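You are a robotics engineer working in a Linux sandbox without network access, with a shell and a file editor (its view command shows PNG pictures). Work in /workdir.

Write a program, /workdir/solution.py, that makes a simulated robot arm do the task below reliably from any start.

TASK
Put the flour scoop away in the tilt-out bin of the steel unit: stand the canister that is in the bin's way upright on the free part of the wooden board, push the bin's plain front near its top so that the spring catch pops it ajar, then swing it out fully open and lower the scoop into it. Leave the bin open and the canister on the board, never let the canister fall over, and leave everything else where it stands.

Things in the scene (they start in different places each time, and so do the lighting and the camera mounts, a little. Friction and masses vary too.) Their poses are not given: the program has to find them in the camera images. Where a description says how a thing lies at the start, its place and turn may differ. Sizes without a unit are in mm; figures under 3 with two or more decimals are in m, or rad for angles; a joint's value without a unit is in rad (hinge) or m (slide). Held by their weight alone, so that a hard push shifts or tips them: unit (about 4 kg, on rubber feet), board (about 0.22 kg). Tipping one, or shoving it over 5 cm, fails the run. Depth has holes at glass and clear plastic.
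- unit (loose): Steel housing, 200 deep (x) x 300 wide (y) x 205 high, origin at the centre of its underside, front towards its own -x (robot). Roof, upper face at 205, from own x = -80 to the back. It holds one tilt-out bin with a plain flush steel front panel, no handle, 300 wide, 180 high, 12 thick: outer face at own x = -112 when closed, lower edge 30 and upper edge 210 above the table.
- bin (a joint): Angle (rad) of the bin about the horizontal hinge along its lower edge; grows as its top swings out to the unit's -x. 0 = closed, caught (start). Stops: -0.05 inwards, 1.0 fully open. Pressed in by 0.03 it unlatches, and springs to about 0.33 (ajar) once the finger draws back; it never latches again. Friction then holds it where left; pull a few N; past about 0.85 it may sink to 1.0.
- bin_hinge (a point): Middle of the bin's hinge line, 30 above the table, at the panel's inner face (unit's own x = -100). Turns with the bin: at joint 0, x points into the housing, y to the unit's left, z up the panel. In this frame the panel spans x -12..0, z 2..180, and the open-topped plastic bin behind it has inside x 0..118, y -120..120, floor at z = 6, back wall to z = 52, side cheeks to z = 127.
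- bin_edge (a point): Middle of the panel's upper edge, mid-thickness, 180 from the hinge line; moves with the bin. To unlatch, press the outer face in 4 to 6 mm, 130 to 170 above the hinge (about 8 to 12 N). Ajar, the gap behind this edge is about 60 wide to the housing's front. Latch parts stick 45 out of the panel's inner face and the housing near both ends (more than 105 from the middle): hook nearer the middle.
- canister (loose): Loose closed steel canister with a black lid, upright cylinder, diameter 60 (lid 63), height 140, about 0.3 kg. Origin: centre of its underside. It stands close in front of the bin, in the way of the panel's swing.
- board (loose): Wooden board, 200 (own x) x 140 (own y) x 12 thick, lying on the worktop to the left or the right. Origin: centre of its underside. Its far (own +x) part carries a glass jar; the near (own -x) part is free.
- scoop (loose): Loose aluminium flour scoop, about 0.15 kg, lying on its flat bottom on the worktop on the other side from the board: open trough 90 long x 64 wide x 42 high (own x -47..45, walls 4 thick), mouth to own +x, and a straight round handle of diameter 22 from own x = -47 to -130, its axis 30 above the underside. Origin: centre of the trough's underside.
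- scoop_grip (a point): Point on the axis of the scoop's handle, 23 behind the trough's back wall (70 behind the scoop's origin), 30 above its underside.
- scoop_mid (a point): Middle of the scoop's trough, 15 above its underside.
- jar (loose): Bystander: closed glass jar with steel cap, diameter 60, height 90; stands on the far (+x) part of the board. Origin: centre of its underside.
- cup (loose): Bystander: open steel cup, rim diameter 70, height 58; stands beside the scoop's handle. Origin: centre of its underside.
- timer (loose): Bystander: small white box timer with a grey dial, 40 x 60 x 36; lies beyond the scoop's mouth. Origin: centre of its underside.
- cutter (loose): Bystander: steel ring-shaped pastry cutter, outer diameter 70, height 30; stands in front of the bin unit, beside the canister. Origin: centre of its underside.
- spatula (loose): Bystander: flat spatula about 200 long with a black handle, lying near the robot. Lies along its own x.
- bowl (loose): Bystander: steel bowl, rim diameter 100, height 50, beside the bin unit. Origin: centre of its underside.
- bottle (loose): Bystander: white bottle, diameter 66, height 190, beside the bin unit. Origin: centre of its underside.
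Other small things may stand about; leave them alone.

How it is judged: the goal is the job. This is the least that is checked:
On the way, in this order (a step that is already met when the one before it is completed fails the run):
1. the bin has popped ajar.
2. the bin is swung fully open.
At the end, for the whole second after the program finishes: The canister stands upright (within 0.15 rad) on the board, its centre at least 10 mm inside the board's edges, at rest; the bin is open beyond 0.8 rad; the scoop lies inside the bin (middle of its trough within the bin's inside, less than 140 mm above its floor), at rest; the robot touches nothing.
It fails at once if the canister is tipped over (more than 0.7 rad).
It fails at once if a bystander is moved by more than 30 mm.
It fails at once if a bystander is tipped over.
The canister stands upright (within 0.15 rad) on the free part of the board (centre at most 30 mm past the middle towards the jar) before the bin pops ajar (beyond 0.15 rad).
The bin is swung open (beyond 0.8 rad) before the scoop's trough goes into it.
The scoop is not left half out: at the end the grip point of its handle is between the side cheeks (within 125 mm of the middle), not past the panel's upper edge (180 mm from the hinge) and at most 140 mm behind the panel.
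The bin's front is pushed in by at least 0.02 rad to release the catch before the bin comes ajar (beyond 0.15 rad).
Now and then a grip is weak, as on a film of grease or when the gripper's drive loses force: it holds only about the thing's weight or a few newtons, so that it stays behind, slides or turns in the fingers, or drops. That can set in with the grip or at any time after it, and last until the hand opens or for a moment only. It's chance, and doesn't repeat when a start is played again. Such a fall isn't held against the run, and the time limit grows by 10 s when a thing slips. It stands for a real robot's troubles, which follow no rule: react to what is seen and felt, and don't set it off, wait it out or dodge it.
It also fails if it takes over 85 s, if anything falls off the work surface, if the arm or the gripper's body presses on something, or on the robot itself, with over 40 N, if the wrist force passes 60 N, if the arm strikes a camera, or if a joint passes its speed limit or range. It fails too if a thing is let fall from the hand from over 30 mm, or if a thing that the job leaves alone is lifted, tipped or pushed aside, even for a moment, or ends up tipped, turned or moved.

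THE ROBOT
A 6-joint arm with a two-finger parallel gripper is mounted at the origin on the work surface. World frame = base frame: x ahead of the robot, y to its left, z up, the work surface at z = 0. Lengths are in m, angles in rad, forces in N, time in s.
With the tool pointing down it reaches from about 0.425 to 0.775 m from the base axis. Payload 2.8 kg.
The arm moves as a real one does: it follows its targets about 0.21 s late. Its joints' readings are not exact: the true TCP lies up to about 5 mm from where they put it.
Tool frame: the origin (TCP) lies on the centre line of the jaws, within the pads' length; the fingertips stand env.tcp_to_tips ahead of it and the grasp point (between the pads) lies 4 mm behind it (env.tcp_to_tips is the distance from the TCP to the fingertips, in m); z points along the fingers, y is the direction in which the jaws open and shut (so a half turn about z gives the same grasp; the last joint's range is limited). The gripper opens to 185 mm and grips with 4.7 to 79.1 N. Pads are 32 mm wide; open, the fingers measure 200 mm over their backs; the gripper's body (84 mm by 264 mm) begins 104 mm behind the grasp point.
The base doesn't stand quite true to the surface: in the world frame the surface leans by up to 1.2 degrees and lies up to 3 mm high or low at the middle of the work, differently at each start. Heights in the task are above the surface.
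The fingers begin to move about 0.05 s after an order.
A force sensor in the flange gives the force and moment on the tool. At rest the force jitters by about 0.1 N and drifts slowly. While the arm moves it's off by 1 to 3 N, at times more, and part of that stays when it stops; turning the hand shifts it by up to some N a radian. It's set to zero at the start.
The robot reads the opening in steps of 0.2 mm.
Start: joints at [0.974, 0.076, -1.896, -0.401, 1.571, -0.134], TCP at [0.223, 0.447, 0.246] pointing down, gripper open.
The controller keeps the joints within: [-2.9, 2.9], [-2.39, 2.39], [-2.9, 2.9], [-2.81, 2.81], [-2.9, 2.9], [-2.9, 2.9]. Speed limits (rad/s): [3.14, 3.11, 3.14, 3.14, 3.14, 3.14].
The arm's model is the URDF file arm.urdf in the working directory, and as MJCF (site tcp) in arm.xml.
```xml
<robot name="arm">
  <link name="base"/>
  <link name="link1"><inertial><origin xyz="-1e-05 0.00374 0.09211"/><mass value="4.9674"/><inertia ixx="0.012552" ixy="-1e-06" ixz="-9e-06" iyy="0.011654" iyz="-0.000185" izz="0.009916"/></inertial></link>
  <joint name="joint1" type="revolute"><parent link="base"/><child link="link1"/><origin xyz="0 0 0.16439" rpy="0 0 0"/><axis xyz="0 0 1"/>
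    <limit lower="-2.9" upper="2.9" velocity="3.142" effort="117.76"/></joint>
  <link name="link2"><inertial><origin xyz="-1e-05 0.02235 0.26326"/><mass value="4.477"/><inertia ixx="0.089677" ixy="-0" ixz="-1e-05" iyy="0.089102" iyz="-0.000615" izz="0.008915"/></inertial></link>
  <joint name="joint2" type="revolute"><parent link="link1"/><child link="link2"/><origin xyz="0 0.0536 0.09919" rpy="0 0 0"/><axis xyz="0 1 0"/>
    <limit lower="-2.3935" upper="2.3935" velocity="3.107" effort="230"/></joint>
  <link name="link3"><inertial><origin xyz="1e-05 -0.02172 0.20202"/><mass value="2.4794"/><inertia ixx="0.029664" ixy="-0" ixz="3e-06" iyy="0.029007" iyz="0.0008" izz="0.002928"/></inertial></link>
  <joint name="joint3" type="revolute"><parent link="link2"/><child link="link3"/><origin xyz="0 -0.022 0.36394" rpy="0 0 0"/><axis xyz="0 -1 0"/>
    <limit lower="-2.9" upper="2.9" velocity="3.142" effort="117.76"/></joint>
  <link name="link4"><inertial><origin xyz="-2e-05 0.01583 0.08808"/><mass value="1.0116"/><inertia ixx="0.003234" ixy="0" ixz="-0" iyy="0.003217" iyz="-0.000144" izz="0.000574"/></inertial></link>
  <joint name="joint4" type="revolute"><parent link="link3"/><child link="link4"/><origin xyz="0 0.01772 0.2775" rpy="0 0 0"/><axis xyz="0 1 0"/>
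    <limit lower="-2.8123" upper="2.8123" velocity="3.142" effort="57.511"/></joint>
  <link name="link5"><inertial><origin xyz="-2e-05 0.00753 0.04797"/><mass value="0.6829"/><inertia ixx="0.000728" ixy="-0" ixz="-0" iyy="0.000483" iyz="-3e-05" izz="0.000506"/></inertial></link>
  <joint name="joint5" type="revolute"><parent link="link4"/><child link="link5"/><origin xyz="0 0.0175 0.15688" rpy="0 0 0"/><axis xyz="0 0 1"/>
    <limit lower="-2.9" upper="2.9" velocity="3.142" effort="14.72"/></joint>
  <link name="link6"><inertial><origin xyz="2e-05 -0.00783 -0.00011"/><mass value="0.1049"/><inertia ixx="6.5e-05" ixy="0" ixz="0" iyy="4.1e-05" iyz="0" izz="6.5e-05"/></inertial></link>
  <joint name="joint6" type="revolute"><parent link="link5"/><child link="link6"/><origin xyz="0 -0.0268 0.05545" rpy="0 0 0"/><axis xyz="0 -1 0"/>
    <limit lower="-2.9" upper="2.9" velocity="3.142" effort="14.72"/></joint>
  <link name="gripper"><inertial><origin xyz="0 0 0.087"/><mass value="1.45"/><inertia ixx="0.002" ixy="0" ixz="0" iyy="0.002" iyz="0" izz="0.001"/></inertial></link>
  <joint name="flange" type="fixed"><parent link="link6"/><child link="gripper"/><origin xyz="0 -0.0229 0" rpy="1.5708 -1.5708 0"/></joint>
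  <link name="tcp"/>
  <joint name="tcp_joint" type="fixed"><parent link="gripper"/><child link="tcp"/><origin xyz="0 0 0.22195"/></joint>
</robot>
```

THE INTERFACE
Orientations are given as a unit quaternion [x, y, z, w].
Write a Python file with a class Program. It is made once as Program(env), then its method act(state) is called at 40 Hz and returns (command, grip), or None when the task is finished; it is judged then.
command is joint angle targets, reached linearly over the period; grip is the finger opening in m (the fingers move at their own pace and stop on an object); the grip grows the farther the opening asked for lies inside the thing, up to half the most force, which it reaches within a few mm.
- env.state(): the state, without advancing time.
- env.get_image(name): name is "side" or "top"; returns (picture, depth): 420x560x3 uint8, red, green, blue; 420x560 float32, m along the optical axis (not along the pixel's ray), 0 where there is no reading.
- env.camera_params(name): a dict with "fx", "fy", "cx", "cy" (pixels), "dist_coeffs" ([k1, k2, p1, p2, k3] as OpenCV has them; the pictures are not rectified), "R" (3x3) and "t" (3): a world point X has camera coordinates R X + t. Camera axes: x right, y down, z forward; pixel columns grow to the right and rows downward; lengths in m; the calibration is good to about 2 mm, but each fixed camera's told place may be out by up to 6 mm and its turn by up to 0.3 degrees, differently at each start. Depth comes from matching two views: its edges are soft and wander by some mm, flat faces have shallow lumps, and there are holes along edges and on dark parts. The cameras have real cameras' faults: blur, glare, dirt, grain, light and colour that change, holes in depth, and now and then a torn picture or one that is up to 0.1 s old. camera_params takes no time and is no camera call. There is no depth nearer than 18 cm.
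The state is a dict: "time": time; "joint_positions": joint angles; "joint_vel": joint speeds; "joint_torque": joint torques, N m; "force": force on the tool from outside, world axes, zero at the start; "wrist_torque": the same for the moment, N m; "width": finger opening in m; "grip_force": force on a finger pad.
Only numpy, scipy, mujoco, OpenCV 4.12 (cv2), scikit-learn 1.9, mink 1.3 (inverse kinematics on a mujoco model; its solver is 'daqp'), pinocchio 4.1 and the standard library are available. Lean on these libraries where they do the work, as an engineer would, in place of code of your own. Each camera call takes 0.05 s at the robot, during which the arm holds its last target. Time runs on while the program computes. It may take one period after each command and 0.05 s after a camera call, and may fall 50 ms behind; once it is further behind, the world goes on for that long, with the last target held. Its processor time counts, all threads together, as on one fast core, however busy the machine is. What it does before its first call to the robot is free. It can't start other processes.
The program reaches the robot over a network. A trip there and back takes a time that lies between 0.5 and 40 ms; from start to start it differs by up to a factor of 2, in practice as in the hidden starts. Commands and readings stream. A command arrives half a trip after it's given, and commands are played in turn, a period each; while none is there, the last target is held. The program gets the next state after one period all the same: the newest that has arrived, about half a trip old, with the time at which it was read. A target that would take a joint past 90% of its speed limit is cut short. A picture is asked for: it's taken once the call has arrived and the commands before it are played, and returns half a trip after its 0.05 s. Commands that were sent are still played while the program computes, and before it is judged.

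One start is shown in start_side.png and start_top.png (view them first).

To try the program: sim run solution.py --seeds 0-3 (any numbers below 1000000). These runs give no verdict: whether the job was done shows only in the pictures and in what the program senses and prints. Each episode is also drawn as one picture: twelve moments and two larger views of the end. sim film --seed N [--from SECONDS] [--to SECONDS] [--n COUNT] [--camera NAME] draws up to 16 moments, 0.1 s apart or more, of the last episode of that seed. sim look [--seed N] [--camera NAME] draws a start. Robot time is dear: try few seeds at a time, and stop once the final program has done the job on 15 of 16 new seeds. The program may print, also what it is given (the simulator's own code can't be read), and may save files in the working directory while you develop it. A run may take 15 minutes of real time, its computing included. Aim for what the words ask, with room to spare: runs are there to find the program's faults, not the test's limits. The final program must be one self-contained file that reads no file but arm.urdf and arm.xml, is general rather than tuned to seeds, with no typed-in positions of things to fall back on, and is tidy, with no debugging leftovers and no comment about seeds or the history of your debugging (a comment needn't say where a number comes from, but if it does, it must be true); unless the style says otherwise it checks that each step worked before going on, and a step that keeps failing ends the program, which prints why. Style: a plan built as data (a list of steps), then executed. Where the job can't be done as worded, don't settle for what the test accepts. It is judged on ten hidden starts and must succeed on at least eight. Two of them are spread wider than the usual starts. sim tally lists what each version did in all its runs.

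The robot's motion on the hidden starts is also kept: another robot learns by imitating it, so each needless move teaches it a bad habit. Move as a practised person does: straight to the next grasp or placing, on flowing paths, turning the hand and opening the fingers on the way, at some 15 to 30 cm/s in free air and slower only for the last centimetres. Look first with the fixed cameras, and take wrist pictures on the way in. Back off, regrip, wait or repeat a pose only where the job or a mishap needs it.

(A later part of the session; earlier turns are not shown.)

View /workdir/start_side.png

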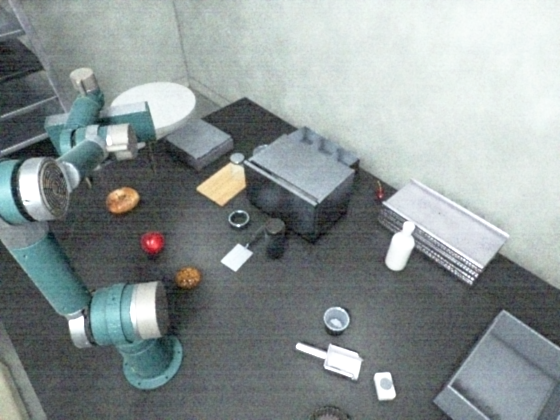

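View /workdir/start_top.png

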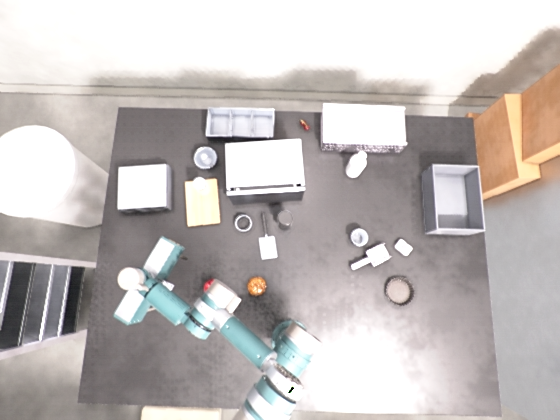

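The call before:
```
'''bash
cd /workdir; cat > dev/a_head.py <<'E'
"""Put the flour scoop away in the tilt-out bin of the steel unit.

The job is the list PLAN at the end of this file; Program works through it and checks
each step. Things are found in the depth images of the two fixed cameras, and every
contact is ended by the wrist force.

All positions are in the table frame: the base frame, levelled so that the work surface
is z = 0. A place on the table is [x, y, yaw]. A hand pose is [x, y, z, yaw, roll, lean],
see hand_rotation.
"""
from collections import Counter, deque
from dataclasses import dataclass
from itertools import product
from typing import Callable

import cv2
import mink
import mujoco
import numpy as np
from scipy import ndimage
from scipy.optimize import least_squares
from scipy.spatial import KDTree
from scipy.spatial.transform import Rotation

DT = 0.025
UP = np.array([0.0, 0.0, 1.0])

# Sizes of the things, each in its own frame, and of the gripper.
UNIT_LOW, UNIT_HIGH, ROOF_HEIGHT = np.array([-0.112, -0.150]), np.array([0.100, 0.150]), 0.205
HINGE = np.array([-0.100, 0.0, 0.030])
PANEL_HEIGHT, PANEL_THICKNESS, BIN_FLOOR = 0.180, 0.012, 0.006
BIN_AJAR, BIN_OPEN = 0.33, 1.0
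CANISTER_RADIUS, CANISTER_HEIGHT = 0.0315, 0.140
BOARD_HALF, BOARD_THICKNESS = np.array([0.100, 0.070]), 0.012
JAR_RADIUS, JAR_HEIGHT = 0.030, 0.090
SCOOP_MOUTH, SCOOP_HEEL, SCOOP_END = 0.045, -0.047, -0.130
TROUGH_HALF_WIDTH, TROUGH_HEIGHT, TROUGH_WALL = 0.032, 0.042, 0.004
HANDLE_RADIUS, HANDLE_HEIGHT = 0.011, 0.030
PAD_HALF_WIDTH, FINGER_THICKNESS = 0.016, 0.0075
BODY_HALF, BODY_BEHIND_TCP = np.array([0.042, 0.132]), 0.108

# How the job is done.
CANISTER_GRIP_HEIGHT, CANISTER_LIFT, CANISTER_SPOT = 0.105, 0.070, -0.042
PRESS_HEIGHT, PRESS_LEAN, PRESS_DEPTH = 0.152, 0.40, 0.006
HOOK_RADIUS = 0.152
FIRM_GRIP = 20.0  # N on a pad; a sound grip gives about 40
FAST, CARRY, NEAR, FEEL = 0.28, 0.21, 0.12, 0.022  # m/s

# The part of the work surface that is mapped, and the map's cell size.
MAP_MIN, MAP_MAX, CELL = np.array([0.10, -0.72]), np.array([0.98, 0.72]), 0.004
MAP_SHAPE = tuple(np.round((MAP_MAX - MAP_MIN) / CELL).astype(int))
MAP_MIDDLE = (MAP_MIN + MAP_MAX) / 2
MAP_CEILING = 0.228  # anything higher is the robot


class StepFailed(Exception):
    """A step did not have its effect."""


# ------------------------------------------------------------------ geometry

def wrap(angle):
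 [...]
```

    own[:, 2] += np.maximum(0.005 - placed(own, fingers)[..., 2].min(1), 0)
    poses = hand_pose(scoop.frame.outer(own[:, :3]), scoop.frame.axes @ hand_rotation(own))
    body = placed(poses, BODY_POINTS)
    room = np.minimum(obstacles.room(body), obstacles.room(placed(poses, fingers)) + 0.008)
    cost = cost + 50 * np.maximum(0.022 - room, 0)
    usable = (room >= 0.012) & (body[..., 2].min(1) > 0.03) & (own[:, 2] < scoop.axis_height + 0.003)
    return [Grasp(poses[i], width, opening, cost[i]) for i in np.argsort(cost) if usable[i]]


def handle_grasps(scoop, obstacles, tips, leans=(22, 12, 32, 2)):
    """Grasps across the handle. Leaning back over it leaves the hand near upright in the sloping bin."""
    along, roll, lean = lattice([-0.080, -0.095, -0.110], np.radians([0, 10, -10, 20, -20, 28, -28]), np.radians(leans)).T
    cost = 1.3 * np.abs(roll) + 0.8 * np.abs(lean - np.radians(22)) + 8 * (along.max() - along)
    return scoop_grasps(scoop, obstacles, tips, np.c_[along, 0 * along, roll, lean, cost], 2 * HANDLE_RADIUS, 0.050)


def shifting_grasps(scoop, obstacles, tips):
    """Grasps that will not do for the bin, but do to move the scoop on the table.

    They are: across the handle leaning forwards, across the trough, and lengthwise between
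    the handle's end and the inside of the trough's back wall.
    """
    grasps = handle_grasps(scoop, obstacles, tips, leans=(2, -8, -18, -28))
    if scoop.quarter_turns == 0:
        along, lean = lattice([-0.02, 0.0, 0.02], np.radians([0, -10, -20, -30, 10])).T
        options = np.c_[along, 0 * along, 0 * along, lean, np.abs(lean) + 8 * (along - along.min())]
        grasps += scoop_grasps(scoop, obstacles, tips, options, 2 * TROUGH_HALF_WIDTH, 0.092)
        lean = np.radians([0, 10, -10, 20, -20])
        length = SCOOP_HEEL + TROUGH_WALL - SCOOP_END
        options = np.c_[0 * lean + SCOOP_END + length / 2, 0 * lean + np.pi / 2, 0 * lean, lean, 0.3 + np.abs(lean)]
        grasps += scoop_grasps(scoop, obstacles, tips, options, length, 0.118)
    return sorted(grasps, key=lambda grasp: grasp.cost)


def bin_placements(held, unit, obstacles, pitches=(0, -8, -16)):
    """Hand poses that lay the held scoop on the open panel, mouth at the bin's floor, as (cost, pose), the best first.

    The pitches are by how many degrees the scoop may be steeper than the panel.
    """
    frame = bin_frame(unit, BIN_OPEN)
    angles = np.radians(lattice([0, 10, -10, 20, -20], pitches, [0, 8, -8, 16, -16]))
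    in_bin = rot("y", np.pi / 2) @ rot("ZYX", angles) @ held.frame.axes.T
    outline = held.outline() @ np.swapaxes(in_bin, 1, 2)
    low, high = outline.min(1), outline.max(1)
    positions = np.c_[-low[:, 0], -(low[:, 1] + high[:, 1]) / 2, BIN_FLOOR + 0.008 - low[:, 2]]
    poses = hand_pose(frame.outer(positions), frame.axes @ in_bin)
    room = obstacles.room(placed(poses, BODY_POINTS))
    cost = np.abs(angles).sum(1) + 40 * np.maximum(0.020 - room, 0)
    return [(cost[i], poses[i]) for i in np.argsort(cost) if room[i] >= 0.012]


E
cat > dev/d_run.py <<'E'
# -------------------------------------------------------------------- motion

class Hand:
    """Motions of the hand, as generators that give one (joints, grip) command per period."""

    def __init__(self, env):
        self.kinematics = Kinematics()
        self.tips = env.tcp_to_tips
        self.state = self.joints = self.pose = self.grip = None  # the last three are what was last commanded
        self.forces = deque(maxlen=12)
        self.held_width = None

    def start(self, table):
        self.kinematics.table = table
        self.joints, self.grip = self.state["joint_positions"], self.state["width"]
        self.pose = self.actual()

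    def sense(self, state):
        self.state = state
        self.forces.appendleft(state["force"])

    def actual(self):
        return self.kinematics.forward(self.state["joint_positions"])

    def points(self, opening):
        return np.vstack([BODY_POINTS, finger_points(opening, self.tips)])

    def resistance(self, direction):
        """By how much the force against this direction has just risen. The sensor's offset drifts too much for more."""
        return (np.mean(list(self.forces)[-5:], axis=0) - self.forces[0]) @ direction

    def lost_load(self):
        return self.held_width is not None and self.state["width"] < self.held_width - 0.007

    def grip_is_weak(self):
        return self.held_width is not None and self.state["grip_force"] < FIRM_GRIP

    def command(self, pose):
        self.pose = pose
        self.joints, _ = self.kinematics.inverse(pose, self.joints, 3)
        return self.joints, self.grip

    def move(self, waypoints, speeds, until=None, settle=None, grip=None, grip_after=0.0):
        """Flow through the waypoints; return whether until() cut the way short.

        The fingers go to `grip` once the hand is `grip_after` on its way. With `settle`, the move
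        lasts until the arm, which lags, is that near its end.
        """
        start = self.pose
        path = trajectory([start, *waypoints], speeds)
        for tick, pose in enumerate([*path, *[path[-1]] * (20 if settle else 0)]):
            if self.lost_load():
                raise StepFailed("it slipped out of the fingers")
            if until and until():
                return True
            if tick >= len(path) and span(self.actual() - pose) < settle:
                break
            if grip is not None and np.linalg.norm(self.actual()[:3] - start[:3]) >= grip_after:
                self.grip, grip = grip, None
            yield self.command(pose)
        return False

    def stay(self):
        """Take the target back to where the arm is."""
        self.pose = self.actual()

    def close(self, width):
        """Close the fingers on a thing of this width."""
        self.grip = max(width - 0.025, 0.0)
        widths = deque(maxlen=5)
        for tick in range(60):
            yield self.command(self.pose)
            widths.append(self.state["width"])
            if self.state["grip_force"] > 1.5 * FIRM_GRIP or (tick > 8 and np.ptp(widths) < 0.0005):
                break
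        yield self.command(self.pose)
        if abs(self.state["width"] - width) > 0.006:
            raise StepFailed(f"the fingers closed to {self.state['width'] * 1000:.0f} mm")
        self.held_width = width

    def release(self, opening):
        self.held_width, self.grip = None, opening
        for _ in range(40):
            yield self.command(self.pose)
            if self.state["width"] > opening - 0.014:
                return


def paced(waypoints, cruise, first=None, last=()):
    """The waypoints and a speed for each leg: the cruise speed, but for the first leg and the last ones."""
    speeds = [cruise] * (len(waypoints) - len(last)) + list(last)
    return waypoints, [first or speeds[0], *speeds[1:]]


# ------------------------------------------------------------------- the job

class Job:
    """What is known about the scene, and the actions and checks that the plan is made of.

    The canister, the scoop and the bin's angle are None while they are not known.
    """

    def __init__(self, env):
        self.env = env
        self.top, self.side = Camera(env, "top"), Camera(env, "side")
        self.hand = Hand(env)
        self.unit = self.board = self.clutter = None
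        self.canister = self.scoop = None
        self.angle = 0.0
        self.presses = 0
        self.grasp = self.placement = self.held_scoop = None
        self.scoop_stowed = False

    # ---- looking

    def survey(self):
        """Level and align the two cameras, and find all the things."""
        cameras = self.top, self.side
        depths = [camera.depth(3) for camera in cameras]
        if self.hand.pose is None:
            plane = np.mean([camera.level(depth) for camera, depth in zip(cameras, depths)], axis=0)
            self.hand.start(table_frame(np.r_[plane[:2], np.clip(plane[2], -0.003, 0.003)]))
        clouds = [camera.points(depth) for camera, depth in zip(cameras, depths)]
        heights = height_map(np.vstack(clouds))
        rough = find_unit(heights)
        units = [fit_unit(cloud, rough) for cloud in clouds]
        lid = find_disc(heights, CANISTER_HEIGHT, CANISTER_RADIUS, around(Frame.at(rough).outer([-0.22, 0, 0]), 0.17))
        if lid is None:
            raise StepFailed("the canister is not to be seen")
        lids = [fit_disc(cloud, lid, CANISTER_HEIGHT, CANISTER_RADIUS) for cloud in clouds]
        differences = [units[0][:2] - units[1][:2]]
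        if all(fit is not None for fit in lids):
            differences.append(lids[0] - lids[1])
            lid = np.mean(lids, axis=0)
        # Each camera's calibration is out a little: they meet in the middle.
        for camera, cloud, share in zip(cameras, clouds, (-0.5, 0.5)):
            shift = share * np.r_[np.mean(differences, axis=0), 0]
            camera.origin = camera.origin + shift
            cloud += shift
        points = np.vstack(clouds)
        self.unit, self.canister = np.mean(units, axis=0), np.r_[lid, 0]
        self.board = find_board(height_map(points))
        self.scoop = find_scoop(points, around((0, 0), 0.85) & ~around((0, 0), 0.3))
        points = points[points[:, 2] > 0.013]
        modelled = ((box_distance(Frame.at(self.unit).own(points)[:, :2], UNIT_LOW, UNIT_HIGH) < 0.014)
                    | (apart(points, lid) < CANISTER_RADIUS + 0.014))
        if self.scoop:
            modelled |= self.scoop.distance(points) < 0.02
        board = lattice(*[np.arange(-half, half, CELL) for half in BOARD_HALF], [BOARD_THICKNESS])
        self.clutter = np.vstack([without_strays(points[~modelled]), Frame.at(self.board).outer(board)])
        yield from ()

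    def look(self, cameras, frames=1, ceiling=MAP_CEILING):
        """Points from these cameras, without those on the gripper."""
        points = np.vstack([camera.points(camera.depth(frames), ceiling) for camera in cameras])
        self.hand.state = self.env.state()
        near = np.flatnonzero((apart(points, self.hand.pose) < 0.25) & (points[:, 2] > 0.02))
        own = Frame.of_hand(self.hand.actual()).own(points[near])
        fingers = [PAD_HALF_WIDTH, self.hand.state["width"] / 2 + FINGER_THICKNESS]
        gap = np.minimum(box_distance(own, [*-BODY_HALF, -0.3], [*BODY_HALF, -BODY_BEHIND_TCP]),
                         box_distance(own, [*-np.array(fingers), -0.3], [*fingers, self.hand.tips]))
        return np.delete(points, near[gap < 0.012], axis=0)

    def measure(self, camera, function):
        """function(points) in a glance from this camera or, while that gives None, in longer looks from both."""
        for cameras, frames in (([camera], 1), ([self.top, self.side], 1), ([self.top, self.side], 3)):
            result = function(self.look(cameras, frames))
            if result is not None:
                return result
        return None

    def uncover(self):
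        """After a mishap: take the empty hand up and aside, so that the cameras see what was under it."""
        hand = self.hand
        hand.stay()
        hand.held_width = None
        azimuth = np.arctan2(hand.pose[1], hand.pose[0])
        turn = 0.8 if azimuth < 0.25 else -0.9
        aside = np.r_[0.5 * np.cos(azimuth + turn), 0.5 * np.sin(azimuth + turn), 0.33, hand.pose[3] + turn, 0, 0]
        above = shifted(hand.pose, max(0.31 - hand.pose[2], 0.01) * UP)
        yield from hand.move([above, aside], [0.2, FAST], settle=0.02, grip=max(hand.state["width"], hand.grip))

    def changes(self, ceiling=MAP_CEILING):
        """A good look, in which what stood about at the start is flattened to the table."""
        points = self.look([self.top, self.side], 3, ceiling)
        raised = np.flatnonzero(points[:, 2] > 0.01)
        distance, _ = KDTree(self.clutter).query(points[raised], distance_upper_bound=0.008)
        points[raised[np.isfinite(distance)], 2] = 0
        return points

    def obstacles(self, canister=True):
        parts = [self.clutter, unit_points(self.unit, BIN_OPEN if self.angle is None else self.angle)]
        if canister:
            parts.append(disc_points(self.canister + CANISTER_HEIGHT * UP, CANISTER_RADIUS))
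        return Obstacles(np.vstack(parts))

    # ---- picking and placing

    def reachable(self, pose, obstacles):
        pose = self.hand.kinematics.reachable(pose, obstacles)
        if pose is None:
            raise StepFailed("it is out of reach")
        return pose

    def way_to(self, goal, arrive, obstacles, points):
        """A route for the empty hand, which first rises clear of whatever it has been at."""
        hand = self.hand
        leave = UP * np.clip(0.20 - hand.pose[2], 0, 0.09)
        if apart(hand.pose, bin_frame(self.unit, BIN_OPEN).outer([0, 0, HOOK_RADIUS])) < 0.03 and hand.pose[2] < 0.14:
            leave = 0.07 * Frame.at(self.unit).axes @ [0.25, 0, 1]  # off the sloping panel
        return route(obstacles, points, hand.pose, leave, goal, arrive)

    def take(self, grasp, obstacles):
        """Go to the grasp, setting the fingers on the way, and close them."""
        hand = self.hand
        if apart(hand.pose, grasp.pose) < 0.012 and span(hand.pose - grasp.pose) < 0.06:
            way, grip_after = paced([grasp.pose], NEAR), 0.0
        else:
            way = self.way_to(grasp.pose, 0.08 * UP, obstacles, hand.points(grasp.opening))
            way, grip_after = paced(way, FAST, last=[NEAR]), 0.04

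        def blocked():
            return span(hand.pose - grasp.pose) < 0.06 and hand.resistance(-UP) > 7
        if (yield from hand.move(*way, until=blocked, settle=0.004, grip=grasp.opening, grip_after=grip_after)):
            raise StepFailed("the fingers came down on something")
        yield from hand.close(grasp.width)

    def lower(self, way, goal, direction, speed, force, give_up=None):
        """Follow the way, which ends just short of the goal, and go on until the load is felt to rest.

        Returns False if give_up() cut the way short.
        """
        hand = self.hand

        def landed():
            left = span(hand.pose - goal)
            return left < 0.06 and hand.resistance(direction) > (force if left < 0.006 else force + 2.5)
        way = paced([*way, shifted(goal, 0.014 * direction)], speed, NEAR, [0.07, FEEL])
        stopped = yield from hand.move(*way, until=lambda: landed() or (give_up and give_up()), settle=0.002)
        if stopped and not landed():
            return False
        print("landed", stopped, (hand.actual() - goal)[:3] @ direction)
        hand.stay()
        return True

    # ---- the canister

    def canister_unknown(self):
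        return self.canister is None

    def canister_in_the_way(self):
        x, y, _ = Frame.at(self.board).own(self.canister)
        return not (-0.075 < x < 0.015 and abs(y) < 0.045)

    def refind_canister(self):
        yield from self.uncover()
        points = self.changes()
        heights, anywhere = height_map(points), around((0, 0), 0.85)
        for support in (BOARD_THICKNESS / 2, BOARD_THICKNESS, 0.0):
            lid = find_disc(heights, CANISTER_HEIGHT + support, CANISTER_RADIUS, anywhere)
            if lid is not None:
                top = points[(apart(points, lid) < 0.02) & (points[:, 2] > 0.12), 2]
                self.canister = np.r_[lid, max(np.median(top) - CANISTER_HEIGHT, 0)]
                return
        raise StepFailed("the canister is not standing anywhere in view")

    def pick_canister(self):
        obstacles = self.obstacles(canister=False)
        pose = np.r_[self.canister + CANISTER_GRIP_HEIGHT * UP, self.unit[2], 0, 0]
        self.grasp = Grasp(self.reachable(pose, obstacles), 0.060, 0.100)
        self.canister = None
        yield from self.take(self.grasp, obstacles)

    def place_canister(self):
        hand, obstacles = self.hand, self.obstacles(canister=False)
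        spot = Frame.at(self.board).outer([CANISTER_SPOT, 0, BOARD_THICKNESS])
        goal = self.reachable(np.r_[spot + CANISTER_GRIP_HEIGHT * UP, self.unit[2], 0, 0], obstacles)
        base = disc_points(CANISTER_GRIP_HEIGHT * UP, CANISTER_RADIUS)
        way = route(obstacles, np.vstack([hand.points(0.06), base]), hand.pose, CANISTER_LIFT * UP,
                    shifted(goal, 0.006 * UP), (CANISTER_LIFT - BOARD_THICKNESS - 0.006) * UP)

        def on_table():
            return np.r_[hand.pose[:2], CANISTER_GRIP_HEIGHT, hand.pose[3:]]

        def weak_over_free_table():
            return hand.grip_is_weak() and (apart(hand.pose, self.grasp.pose) < 0.004
                                            or obstacles.room(placed(on_table(), base)) >= 0.008)
        if (yield from self.lower(way, goal, -UP, CARRY, 2.5, give_up=weak_over_free_table)):
            self.canister = spot
            yield from hand.release(0.090)
            return
        goal = on_table()
        yield from self.lower([shifted(goal, min(0.006, (hand.pose[2] - goal[2]) / 2) * UP)], goal, -UP, NEAR, 2.5)
        self.canister = np.r_[goal[:2], 0]
        yield from hand.release(0.090)
        raise StepFailed("the grip went weak, so the canister was set down")

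    def check_canister(self):
        lid = self.measure(self.top, lambda points: find_disc(
            height_map(points[apart(points, self.board) < 0.2]), BOARD_THICKNESS + CANISTER_HEIGHT, CANISTER_RADIUS,
            around(self.board, 0.12)))
        self.canister = None if lid is None else np.r_[lid, BOARD_THICKNESS]
        if lid is None or self.canister_in_the_way():
            raise StepFailed("the canister is not standing on the free part of the board")

    # ---- the bin

    def angle_unknown(self):
        return self.angle is None

    def bin_is_shut(self):
        return self.angle < 0.15

    def bin_is_not_open(self):
        return self.angle < BIN_OPEN

    def finger_at(self, angle, point, lean, edge):
        """The pose that puts the fingertips' front (+1) or rear (-1) edge at this point of the bin."""
        pose = np.r_[0, 0, 0, self.unit[2], 0, lean]
        tip = hand_rotation(pose) @ [edge * PAD_HALF_WIDTH, 0, self.hand.tips]
        return shifted(pose, bin_frame(self.unit, angle).outer(point) - tip)

    def pressing(self, gap):
        return self.finger_at(0, [-PANEL_THICKNESS - gap, 0, PRESS_HEIGHT], PRESS_LEAN, 1)

    def hooking(self, angle):
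        return self.finger_at(angle, [0, 0, HOOK_RADIUS], 0, -1)

    def behind_panel(self, angle, height):
        """The hand over, or in, the gap between the panel and the roof."""
        x = min(Frame.at(self.unit).own(self.hooking(angle)[:3])[0] + 0.014, -0.108)
        return np.r_[Frame.at(self.unit).outer([x, 0, height]), self.unit[2], 0, 0]

    def read_angle(self):
        angle = self.measure(self.side, lambda points: bin_angle(points, self.unit))
        print("angle", angle)
        self.angle = BIN_OPEN if angle is not None and angle > BIN_OPEN - 0.1 else angle
        if angle is None:
            raise StepFailed("the bin's panel is not to be seen")

    def review_bin(self):
        yield from self.uncover()
        self.read_angle()

    def face_panel(self):
        outwards = -Frame.at(self.unit).axes[:, 0]
        way = self.way_to(self.pressing(0.014), 0.045 * outwards, self.obstacles(), self.hand.points(0.05))
        yield from self.hand.move(*paced(way, FAST, last=[0.15]), grip=0.0, grip_after=0.065)

    def pop_bin(self):
        hand, inwards = self.hand, Frame.at(self.unit).axes[:, 0]
        self.angle = None

        def touching():
            return hand.resistance(inwards) > 3.5 and span(hand.actual() - hand.pose) < 0.012
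        if not (yield from hand.move([self.pressing(-0.02)], [FEEL], until=touching, settle=0.002)):
            raise StepFailed("the fingers did not meet the panel")
        contact, free = hand.actual(), np.mean(list(hand.forces)[-5:], axis=0)
        print("panel", (contact - self.pressing(0))[:3] @ inwards)
        self.unit[:2] += ((contact - self.pressing(0))[:3] @ inwards) * inwards[:2]
        depth = PRESS_DEPTH + 0.001 * self.presses
        self.presses += 1
        hand.pose = shifted(hand.pose, (depth - (hand.pose - contact)[:3] @ inwards) * inwards)
        for _ in range(30):
            if (free - hand.forces[0]) @ inwards > 16 or (hand.actual() - contact)[:3] @ inwards > depth - 0.001:
                break
            yield hand.command(hand.pose)
        over = self.behind_panel(BIN_AJAR, 0.24)
        back = shifted(contact, -0.072 * inwards + 0.005 * UP)
        yield from hand.move([back, np.r_[back[:2], 0.245, back[3:]], over], [0.15, 0.2, 0.2])

    def check_ajar(self):
        self.read_angle()
        if self.bin_is_shut():
            raise StepFailed("the catch has not let go")

    def swing_bin(self):
        hand, angle = self.hand, min(self.angle, BIN_OPEN - 0.15)
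        entry = self.behind_panel(angle, self.hooking(angle)[2])
        way = [entry]
        if apart(hand.pose, entry) > 0.02 or hand.pose[2] < entry[2] + 0.02:
            way = self.way_to(entry, 0.07 * UP, self.obstacles(), hand.points(0.0))
        arc = [self.hooking(a) for a in np.linspace(angle + 0.06, BIN_OPEN - 0.05, 6)]
        speeds = [FAST] * (len(way) - 1) + [0.15, 0.08] + [NEAR] * 5 + [FEEL]
        onwards = -bin_frame(self.unit, BIN_OPEN).axes[:, 0]

        def at_stop():
            near_end = span(hand.actual() - self.hooking(BIN_OPEN)) < 0.02
            return hand.resistance(onwards) > (3 if near_end else 15)
        self.angle = None
        stopped = yield from hand.move([*way, *arc, self.hooking(BIN_OPEN + 0.08)], speeds, until=at_stop, settle=0.002, grip=0.0)
        print("stop", stopped, (hand.actual() - self.hooking(BIN_OPEN))[:3] @ onwards)
        yield hand.command(shifted(hand.actual(), -0.002 * onwards))

    def check_open(self):
        self.read_angle()
        if self.bin_is_not_open():
            raise StepFailed("the bin is not fully open")

    # ---- the scoop

    def scoop_unknown(self):
        return self.scoop is None

    def scoop_is_out(self):
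        return not self.scoop_stowed

    def scoop_is_hemmed_in(self):
        """Choose how to take the scoop to the bin, and tell whether there is no way."""
        if self.scoop_stowed:
            return False
        self.grasp, self.placement = self.choose_grasp(self.scoop, self.obstacles())
        return self.grasp is None

    def refind_scoop(self):
        """Look for the scoop inside the bin, on its panel, on the table and on the roof."""
        yield from self.uncover()
        points = self.changes(ceiling=0.285)
        inside, sticking_out = bin_contents(points, self.unit)
        print("refind", inside, sticking_out)
        if inside >= 40 and sticking_out < 15:
            self.scoop_stowed = True
            return
        own, in_bin = Frame.at(self.unit).own(points), bin_frame(self.unit, BIN_OPEN).own(points)
        hinge = Frame.at(self.unit).outer(HINGE)
        panel = Frame(Frame.at(self.unit).axes @ rot("y", np.pi / 2 - BIN_OPEN), hinge) @ Frame.at(self.unit).inverse()
        on_unit = (box_distance(own[:, :2], [-0.27, UNIT_LOW[1]], UNIT_HIGH) < 0.012) & (points[:, 2] > 0.07)
        on_unit |= box_distance(own[:, :2], [-0.19, UNIT_LOW[1]], UNIT_HIGH) < 0.012
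        supports = [(panel, box_distance(in_bin, [-0.02, -0.10, 0.02], [0.09, 0.10, 0.32]) < 0),
                    (Frame.at([0, 0, 0]), ~on_unit & (apart(points, self.canister) > CANISTER_RADIUS + 0.012)),
                    (Frame.at([0, 0, 0], ROOF_HEIGHT), points[:, 2] > ROOF_HEIGHT - 0.01)]
        for support, mask in supports:
            level = support.own(points[mask])
            raised = without_strays(level[level[:, 2] > 0.016])
            allowed = np.zeros(MAP_SHAPE, bool)
            allowed[cells(raised)] = True
            allowed = ndimage.binary_dilation(allowed, iterations=6) & around((0, 0), 0.9)
            scoop = find_scoop(level, allowed, attitudes=range(4))
            if scoop:
                self.scoop = scoop.moved(support)
                print("found", self.scoop)
                return
        raise StepFailed("the scoop is not lying anywhere in view")

    def first_reachable(self, placements, obstacles, below=np.inf):
        for cost, pose in placements[:30]:
            if cost >= below:
                break
            pose = self.hand.kinematics.reachable(pose, obstacles)
            if pose is not None:
                return cost, pose
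        return np.inf, None

    def variants(self, grasp, obstacles):
        """The grasp with either finger on the left, as far as the arm can take it and lift."""
        reachable = self.hand.kinematics.reachable
        for pose in (grasp.pose, flipped(grasp.pose)):
            pose = reachable(pose, obstacles)
            if pose is not None and reachable(shifted(pose, 0.14 * UP), obstacles) is not None:
                yield Grasp(pose, grasp.width, grasp.opening, grasp.cost)

    def choose_grasp(self, scoop, obstacles):
        """The best pair of a handle grasp and a pose in the bin; two Nones if there is none."""
        best_cost, best = np.inf, (None, None)
        for option in handle_grasps(scoop, obstacles, self.hand.tips)[:30]:
            if option.cost >= best_cost:
                break
            for grasp in self.variants(option, obstacles):
                held = scoop.moved(Frame.of_hand(grasp.pose).inverse())
                cost = grasp.cost + 0.03 * abs(grasp.pose[3] - self.hand.pose[3])
                extra, placement = self.first_reachable(bin_placements(held, self.unit, obstacles), obstacles, best_cost - cost)
                if placement is not None:
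                    best_cost, best = cost + extra, (grasp, placement)
        return best

    def choose_shift(self, obstacles):
        """A grasp, and a pose to set the scoop down at from where it can be taken by its handle."""
        moves = lattice(np.arange(-0.28, 0.2, 0.04), np.arange(-0.28, 0.29, 0.04), [0, 0.5, -0.5, 1.0, -1.0])
        moves = moves[np.argsort(np.hypot(moves[:, 0], moves[:, 1]) + 0.08 * np.abs(moves[:, 2]))]
        options = shifting_grasps(self.scoop, obstacles, self.hand.tips)[:12]
        for option in options:
            for grasp in sorted(self.variants(option, obstacles), key=lambda g: abs(g.pose[3] - self.hand.pose[3])):
                held = self.scoop.moved(Frame.of_hand(grasp.pose).inverse())
                goals = grasp.pose + np.c_[moves[:, :2], 0 * moves[:, 0], moves[:, 2], 0 * moves[:, :2]]
                room = obstacles.room(placed(goals, np.vstack([self.hand.points(grasp.opening), held.outline()])))
                for goal in goals[(room >= 0.02) & (np.abs(apart(goals, (0, 0)) - 0.56) < 0.12)][:80]:
                    scoop = held.moved(Frame.of_hand(goal))
                    if not any(g.cost < 0.2 for g in handle_grasps(scoop, obstacles, self.hand.tips)):
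                        continue
                    goal = self.hand.kinematics.reachable(goal, obstacles)
                    if goal is not None and abs(goal[3] - grasp.pose[3]) < 1.5 and self.choose_grasp(scoop, obstacles)[0]:
                        return grasp, goal
        raise StepFailed("there is no room to take hold of the scoop")

    def take_scoop(self, grasp, obstacles):
        scoop, self.scoop = self.scoop, None
        yield from self.take(grasp, obstacles)
        self.grasp, self.held_scoop = grasp, scoop.moved(Frame.of_hand(grasp.pose).inverse())

    def weak_before_lift_off(self):
        return self.hand.grip_is_weak() and span(self.hand.actual() - self.grasp.pose) < 0.008

    def let_go_of_scoop(self, pose):
        self.scoop = self.held_scoop.moved(Frame.of_hand(pose))
        yield from self.hand.release(self.grasp.opening)

    def abandon_lift(self):
        self.hand.pose = self.grasp.pose
        yield from self.let_go_of_scoop(self.grasp.pose)
        yield from self.hand.move([self.grasp.pose], [NEAR], settle=0.002)
        raise StepFailed("the grip went weak before the scoop was lifted")

    def loaded_hand(self):
        return np.vstack([self.hand.points(self.grasp.width), self.held_scoop.outline()])

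    def shift_scoop(self):
        obstacles = self.obstacles()
        grasp, goal = self.choose_shift(obstacles)
        print("shift", grasp, goal)
        yield from self.take_scoop(grasp, obstacles)
        way = route(obstacles, self.loaded_hand(), self.hand.pose, 0.06 * UP, shifted(goal, 0.006 * UP), 0.05 * UP)
        if not (yield from self.lower(way, goal, -UP, CARRY, 2.0, give_up=self.weak_before_lift_off)):
            yield from self.abandon_lift()
        yield from self.let_go_of_scoop(goal)

    def check_scoop_is_free(self):
        if self.scoop_is_hemmed_in():
            raise StepFailed("there is still no room at the scoop's handle")

    def pick_scoop(self):
        print("grasp", self.grasp, self.placement)
        yield from self.take_scoop(self.grasp, self.obstacles())

    def into_bin(self):
        """The direction in which the scoop goes in: down, and a little in under the roof."""
        return Frame.at(self.unit).axes @ rot("y", -0.2) @ -UP

    def carry_scoop(self):
        over = shifted(self.placement, -0.13 * self.into_bin())
        way = route(self.obstacles(), self.loaded_hand(), self.hand.pose, 0.14 * UP, over, np.zeros(3))
        if (yield from self.hand.move(*paced(way, FAST, first=0.18), until=self.weak_before_lift_off, settle=0.03)):
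            yield from self.abandon_lift()

    def check_held_scoop(self):
        """See whether the scoop has turned or slid in the fingers, and if so lay it down to suit."""
        obstacles = self.obstacles()
        points = self.look([self.side], ceiling=self.hand.pose[2] + 0.06)
        points = points[(apart(points, self.hand.pose) < 0.19) & (points[:, 2] > 0.06)]
        points = points[obstacles.room(points[:, None]) >= 0.008]
        held = refit_held_scoop(Frame.of_hand(self.hand.actual()).own(points), self.held_scoop)
        if held is not self.held_scoop:
            placements = bin_placements(held, self.unit, obstacles, pitches=range(0, 70, 10))
            _, placement = self.first_reachable([p for p in placements if abs(wrap(p[1][3] - self.placement[3])) < 0.5
                                                 and np.hypot(*p[1][4:]) < 0.6], obstacles)
            print("replanned", placement)
            if placement is not None:
                self.held_scoop, self.placement = held, placement

    def lay_scoop(self):
        hand, down = self.hand, self.into_bin()
        way = [shifted(self.placement, -0.045 * down), shifted(self.placement, -0.008 * down)]
        yield from self.lower(way, self.placement, down, 0.15, 1.8)
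        yield from hand.release(self.grasp.opening)
        yield from hand.move([shifted(hand.pose, -0.13 * down)], [0.2], settle=0.02)

    def check_stowed(self):
        def stowed(points):
            inside, sticking_out = bin_contents(points, self.unit)
            print("contents", inside, sticking_out)
            return True if inside >= 40 and sticking_out < 15 else None
        self.scoop_stowed = bool(self.measure(self.side, stowed))
        if not self.scoop_stowed:
            raise StepFailed("the scoop is not seen to lie inside the bin")


# ------------------------------------------------------------------ the plan

@dataclass
class Step:
    name: str
    action: Callable
    check: Callable = None  # raises StepFailed if the action has not worked
    needed: Callable = None  # the step is skipped when this is false
    again_from: str = None  # the step to go back to after a failure; by default this one
    tries: int = 3


REFIND_CANISTER, REVIEW_BIN, REFIND_SCOOP = "find the canister again", "look at the bin again", "find the scoop again"

PLAN = [
    Step("find the things", Job.survey),
    Step(REFIND_CANISTER, Job.refind_canister, needed=Job.canister_unknown, tries=2),
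    Step("pick up the canister", Job.pick_canister, needed=Job.canister_in_the_way, again_from=REFIND_CANISTER),
    Step("stand the canister on the board", Job.place_canister, needed=Job.canister_unknown, again_from=REFIND_CANISTER),
    Step(REVIEW_BIN, Job.review_bin, needed=Job.angle_unknown, tries=2),
    Step("go to the bin's front", Job.face_panel, Job.check_canister, Job.bin_is_shut, again_from=REFIND_CANISTER),
    Step("pop the bin ajar", Job.pop_bin, Job.check_ajar, Job.bin_is_shut, again_from=REVIEW_BIN),
    Step("swing the bin open", Job.swing_bin, Job.check_open, Job.bin_is_not_open, again_from=REVIEW_BIN),
    Step(REFIND_SCOOP, Job.refind_scoop, needed=Job.scoop_unknown, tries=2),
    Step("shift the scoop into the open", Job.shift_scoop, Job.check_scoop_is_free, Job.scoop_is_hemmed_in, REFIND_SCOOP),
    Step("pick up the scoop", Job.pick_scoop, needed=Job.scoop_is_out, again_from=REFIND_SCOOP),
    Step("carry the scoop over the bin", Job.carry_scoop, Job.check_held_scoop, Job.scoop_is_out, REFIND_SCOOP),
    Step("lay the scoop in the bin", Job.lay_scoop, Job.check_stowed, Job.scoop_is_out, REFIND_SCOOP),
]


class Program:
    def __init__(self, env):
        cv2.setNumThreads(1)
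        self.job = Job(env)
        self.commands = self.execute(PLAN)

    def execute(self, plan):
        names, failures = [step.name for step in plan], Counter()
        index = 0
        while index < len(plan):
            step = plan[index]
            index += 1
            try:
                if step.needed is None or step.needed(self.job):
                    print(f"{self.job.hand.state['time']:.2f} {step.name}")
                    yield from step.action(self.job)
                    if step.check:
                        step.check(self.job)
            except StepFailed as failure:
                failures[step.name] += 1
                if failures[step.name] >= step.tries or self.job.hand.is_loaded():
                    print(f"Stopped: could not {step.name}: {failure}.")
                    return
                print(f"Failed to {step.name}: {failure}. Trying again.")
                index = names.index(step.again_from or step.name)
        print("Done: the canister is on the board and the scoop lies in the open bin.")

    def act(self, state):
        self.job.hand.sense(state)
        return next(self.commands, None)
E
python3 - <<'E'
d=open('/workdir/dev/d_run.py').read()
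d=d.replace('''    def grip_is_weak(self):''','''    def is_loaded(self):
        return self.held_width is not None and not self.lost_load()

    def grip_is_weak(self):''')
open('/workdir/dev/d_run.py','w').write(d)
l=open('/workdir/dev/log.py').read()
l=l.replace("rot=h.kinematics.rotation,off=h.kinematics.offset,cams=[(c.origin,) for c in j.cameras]","rot=h.kinematics.table.axes,off=h.kinematics.table.origin,cams=[(c.origin,c.rays,c.used) for c in (j.top,j.side)]")
open('/workdir/dev/log.py','w').write(l)
p=open('/workdir/dev/plot.py').read()
p=p.replace("k.rotation,k.offset=d['rot'],d['off']","k.table=Frame(d['rot'],d['off'])")
open('/workdir/dev/plot.py','w').write(p)
E
cat > dev/t_plan.py <<'E'
# kinematic dry run of the whole plan on the stored start pictures
import sys,pickle,time,io,contextlib
exec(open('solution.py').read())
cv2.setNumThreads(1)
np.set_printoptions(precision=2,suppress=True,linewidth=200)
class Env:
    tcp_to_tips=.008
    def __init__(s,n): s.d=pickle.load(open(f'data/s{n}.pkl','rb'));s.i=0;s.st=dict(s.d['st'])
    def camera_params(s,c): return s.d[c+'_p']
    def get_image(s,c): s.i+=1; return s.d[c][s.i%3]
    def state(s): return s.st
def dry(n):
    e=Env(n);p=Program(e);j=p.job;h=j.hand
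    for s in PLAN:
        if s.check is Job.check_canister or s.check is Job.check_held_scoop: s.check=None
        if s.check is Job.check_ajar: s.check=lambda j:setattr(j,'angle',.33)
        if s.check is Job.check_open: s.check=lambda j:setattr(j,'angle',1.)
        if s.check is Job.check_stowed: s.check=None
    def close(w):
        h.held_width=w;h.grip=w;e.st['width']=w;yield h.command(h.pose)
    h.close=close
    rooms=[];global route
    def route2(o,pts,start,leave,goal,arr):
        w=route0(o,pts,start,leave,goal,arr);ps,_=blend([start,*w],.005);r=o.room(placed(ps,pts))
        far=(span(ps-start)>.1)&(span(ps-goal)>.1)
        rooms.append('%d/%d/%d:%dw%.2f'%(r[0]*1e3,r[far].min()*1e3 if far.any() else 99,r[-1]*1e3,len(w),ps[:,2].max()));return w
    route=route2
    Q=[];E=[];T=[];out=io.StringIO();F=np.zeros(3)
    with contextlib.redirect_stdout(out):
      while 1:
        t=time.process_time();r=p.act(e.st);T.append(time.process_time()-t)
        if r is None:break
        Q.append(r[0]);E.append(span(h.kinematics.forward(r[0])-h.pose))
        f=np.zeros(3)
        if j.angle is None and j.presses==0:
            inw=Frame.at(j.unit).axes[:,0]
            if (h.pose-j.pressing(0))[:3]@inw>0: f=-9*inw
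        e.st=dict(e.st,joint_positions=r[0],width=r[1],grip_force=39.,force=f,time=len(Q)*DT)
    Q=np.array(Q);o=out.getvalue();g=j.grasp
    print(n,'T%.1f'%(len(Q)*DT),'err%.1f'%(max(E)*1e3),'v%.2f'%(abs(np.diff(Q,axis=0)).max()/DT),'q3 %.2f %.2f q6 %.2f'%(Q[:,2].min(),Q[:,2].max(),abs(Q[:,5]).max()),'cpu',np.sort(T)[::-1][:3],np.degrees(g.pose[4:]).round(),*rooms)
    for l in o.splitlines():
        if any(k in l for k in('Failed','Stopped','shift G')) or l.startswith(' '):print('    ',l)
route0=route
if __name__=='__main__':
    for n in (map(int,sys.argv[1:]) if sys.argv[1:] else range(48)): dry(n)
E
sh dev/build.sh; OMP_NUM_THREADS=1 OPENBLAS_NUM_THREADS=1 python3 dev/t_plan.py
```

```text
0 T25.2 err0.0 v2.00 q3 -2.39 -0.69 q6 2.68 cpu [0.25 0.09 0.02] [-10.  22.] 28/28/20:2w0.24 20/24/-4:3w0.18 0/24/8:3w0.19 -4/16/28:3w0.19 28/16/4:3w0.26
1 T24.2 err0.0 v1.85 q3 -2.55 -1.60 q6 1.46 cpu [0.25 0.06 0.03] [-10.   2.] 28/28/20:2w0.24 12/28/-4:3w0.18 0/24/8:3w0.19 -4/16/28:4w0.19 24/24/16:3w0.29
2 T23.1 err0.0 v2.02 q3 -2.48 -1.64 q6 0.59 cpu [0.24 0.02 0.02] [ 0. 22.] 28/28/20:2w0.24 20/28/-4:3w0.18 0/24/8:3w0.19 -4/4/28:3w0.17 28/16/8:3w0.25
3 T23.9 err0.0 v1.89 q3 -2.67 -1.65 q6 0.52 cpu [0.23 0.03 0.03] [-28.  22.] 28/28/20:2w0.25 12/28/-4:4w0.18 0/20/8:4w0.24 -4/12/12:3w0.21 20/16/12:3w0.29
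4 T22.5 err0.0 v1.93 q3 -2.52 -1.68 q6 0.72 cpu [0.24 0.03 0.02] [-28.  22.] 28/28/20:2w0.25 20/28/-4:3w0.18 -4/24/8:3w0.19 -4/0/24:3w0.17 24/24/8:3w0.31
5 T24.5 err0.0 v1.84 q3 -2.43 -1.12 q6 2.31 cpu [0.24 0.04 0.04] [ 0. 22.] 28/28/20:2w0.24 20/28/-4:3w0.18 0/24/8:3w0.19 -4/4/28:4w0.18 28/20/8:3w0.31
6 T22.4 err0.0 v2.12 q3 -2.66 -1.45 q6 0.41 cpu [0.23 0.04 0.01] [-20.  12.] 28/28/20:2w0.24 20/28/-4:4w0.18 0/24/8:4w0.19 -4/12/28:3w0.17 24/16/8:2w0.26
7 T24.0 err0.0 v1.98 q3 -2.44 -1.52 q6 0.98 cpu [0.23 0.02 0.01] [ 0. 22.] 28/28/20:2w0.24 20/28/-4:3w0.18 0/24/8:3w0.19 -4/16/20:3w0.17 24/20/8:2w0.25
8 T24.9 err0.0 v1.85 q3 -2.60 -1.46 q6 2.12 cpu [0.23 0.05 0.04] [ 0. 12.] 28/28/20:2w0.24 8/28/-4:4w0.18 0/28/12:4w0.19 -4/24/24:3w0.23 24/16/8:3w0.25
9 T24.4 err0.0 v1.95 q3 -2.60 -1.77 q6 0.79 cpu [0.24 0.03 0.03] [ 0. 22.] 28/28/20:2w0.25 12/28/-4:3w0.18 -4/24/12:3w0.19 -4/16/28:3w0.19 24/20/12:3w0.25
10 T24.4 err0.0 v1.90 q3 -2.43 -1.58 q6 1.79 cpu [0.24 0.03 0.03] [-10.  22.] 28/28/20:2w0.24 12/16/-4:3w0.18 0/24/8:3w0.19 -4/4/20:3w0.17 20/16/8:3w0.27
11 T23.7 err0.0 v1.67 q3 -2.78 -1.86 q6 0.81 cpu [0.28 0.04 0.03] [ 0. 22.] 28/28/20:2w0.25 20/12/-4:3w0.18 -4/16/8:3w0.19 -4/16/28:3w0.19 28/24/8:3w0.31
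12 T23.6 err0.0 v2.03 q3 -2.37 -0.57 q6 2.64 cpu [0.25 0.08 0.02] [  0. -22.] 28/28/20:2w0.25 20/12/-4:3w0.18 0/20/8:3w0.19 -4/8/28:3w0.18 24/20/8:3w0.26
13 T22.9 err0.0 v2.21 q3 -2.69 -1.56 q6 0.65 cpu [0.24 0.02 0.02] [-10.  22.] 28/28/20:2w0.24 12/28/-4:4w0.18 -4/24/8:4w0.19 -4/8/20:3w0.17 20/16/12:3w0.27
Traceback (most recent call last):
  File "/workdir/dev/t_plan.py", line 45, in <module>
    for n in (map(int,sys.argv[1:]) if sys.argv[1:] else range(48)): dry(n)
                                                                     ~~~^^^
  File "/workdir/dev/t_plan.py", line 40, in dry
    print(n,'T%.1f'%(len(Q)*DT),'err%.1f'%(max(E)*1e3),'v%.2f'%(abs(np.diff(Q,axis=0)).max()/DT),'q3 %.2f %.2f q6 %.2f'%(Q[:,2].min(),Q[:,2].max(),abs(Q[:,5]).max()),'cpu',np.sort(T)[::-1][:3],np.degrees(g.pose[4:]).round(),*rooms)
                                                                                                                                                                                                            ^^^^^^
AttributeError: 'NoneType' object has no attribute 'pose'
```

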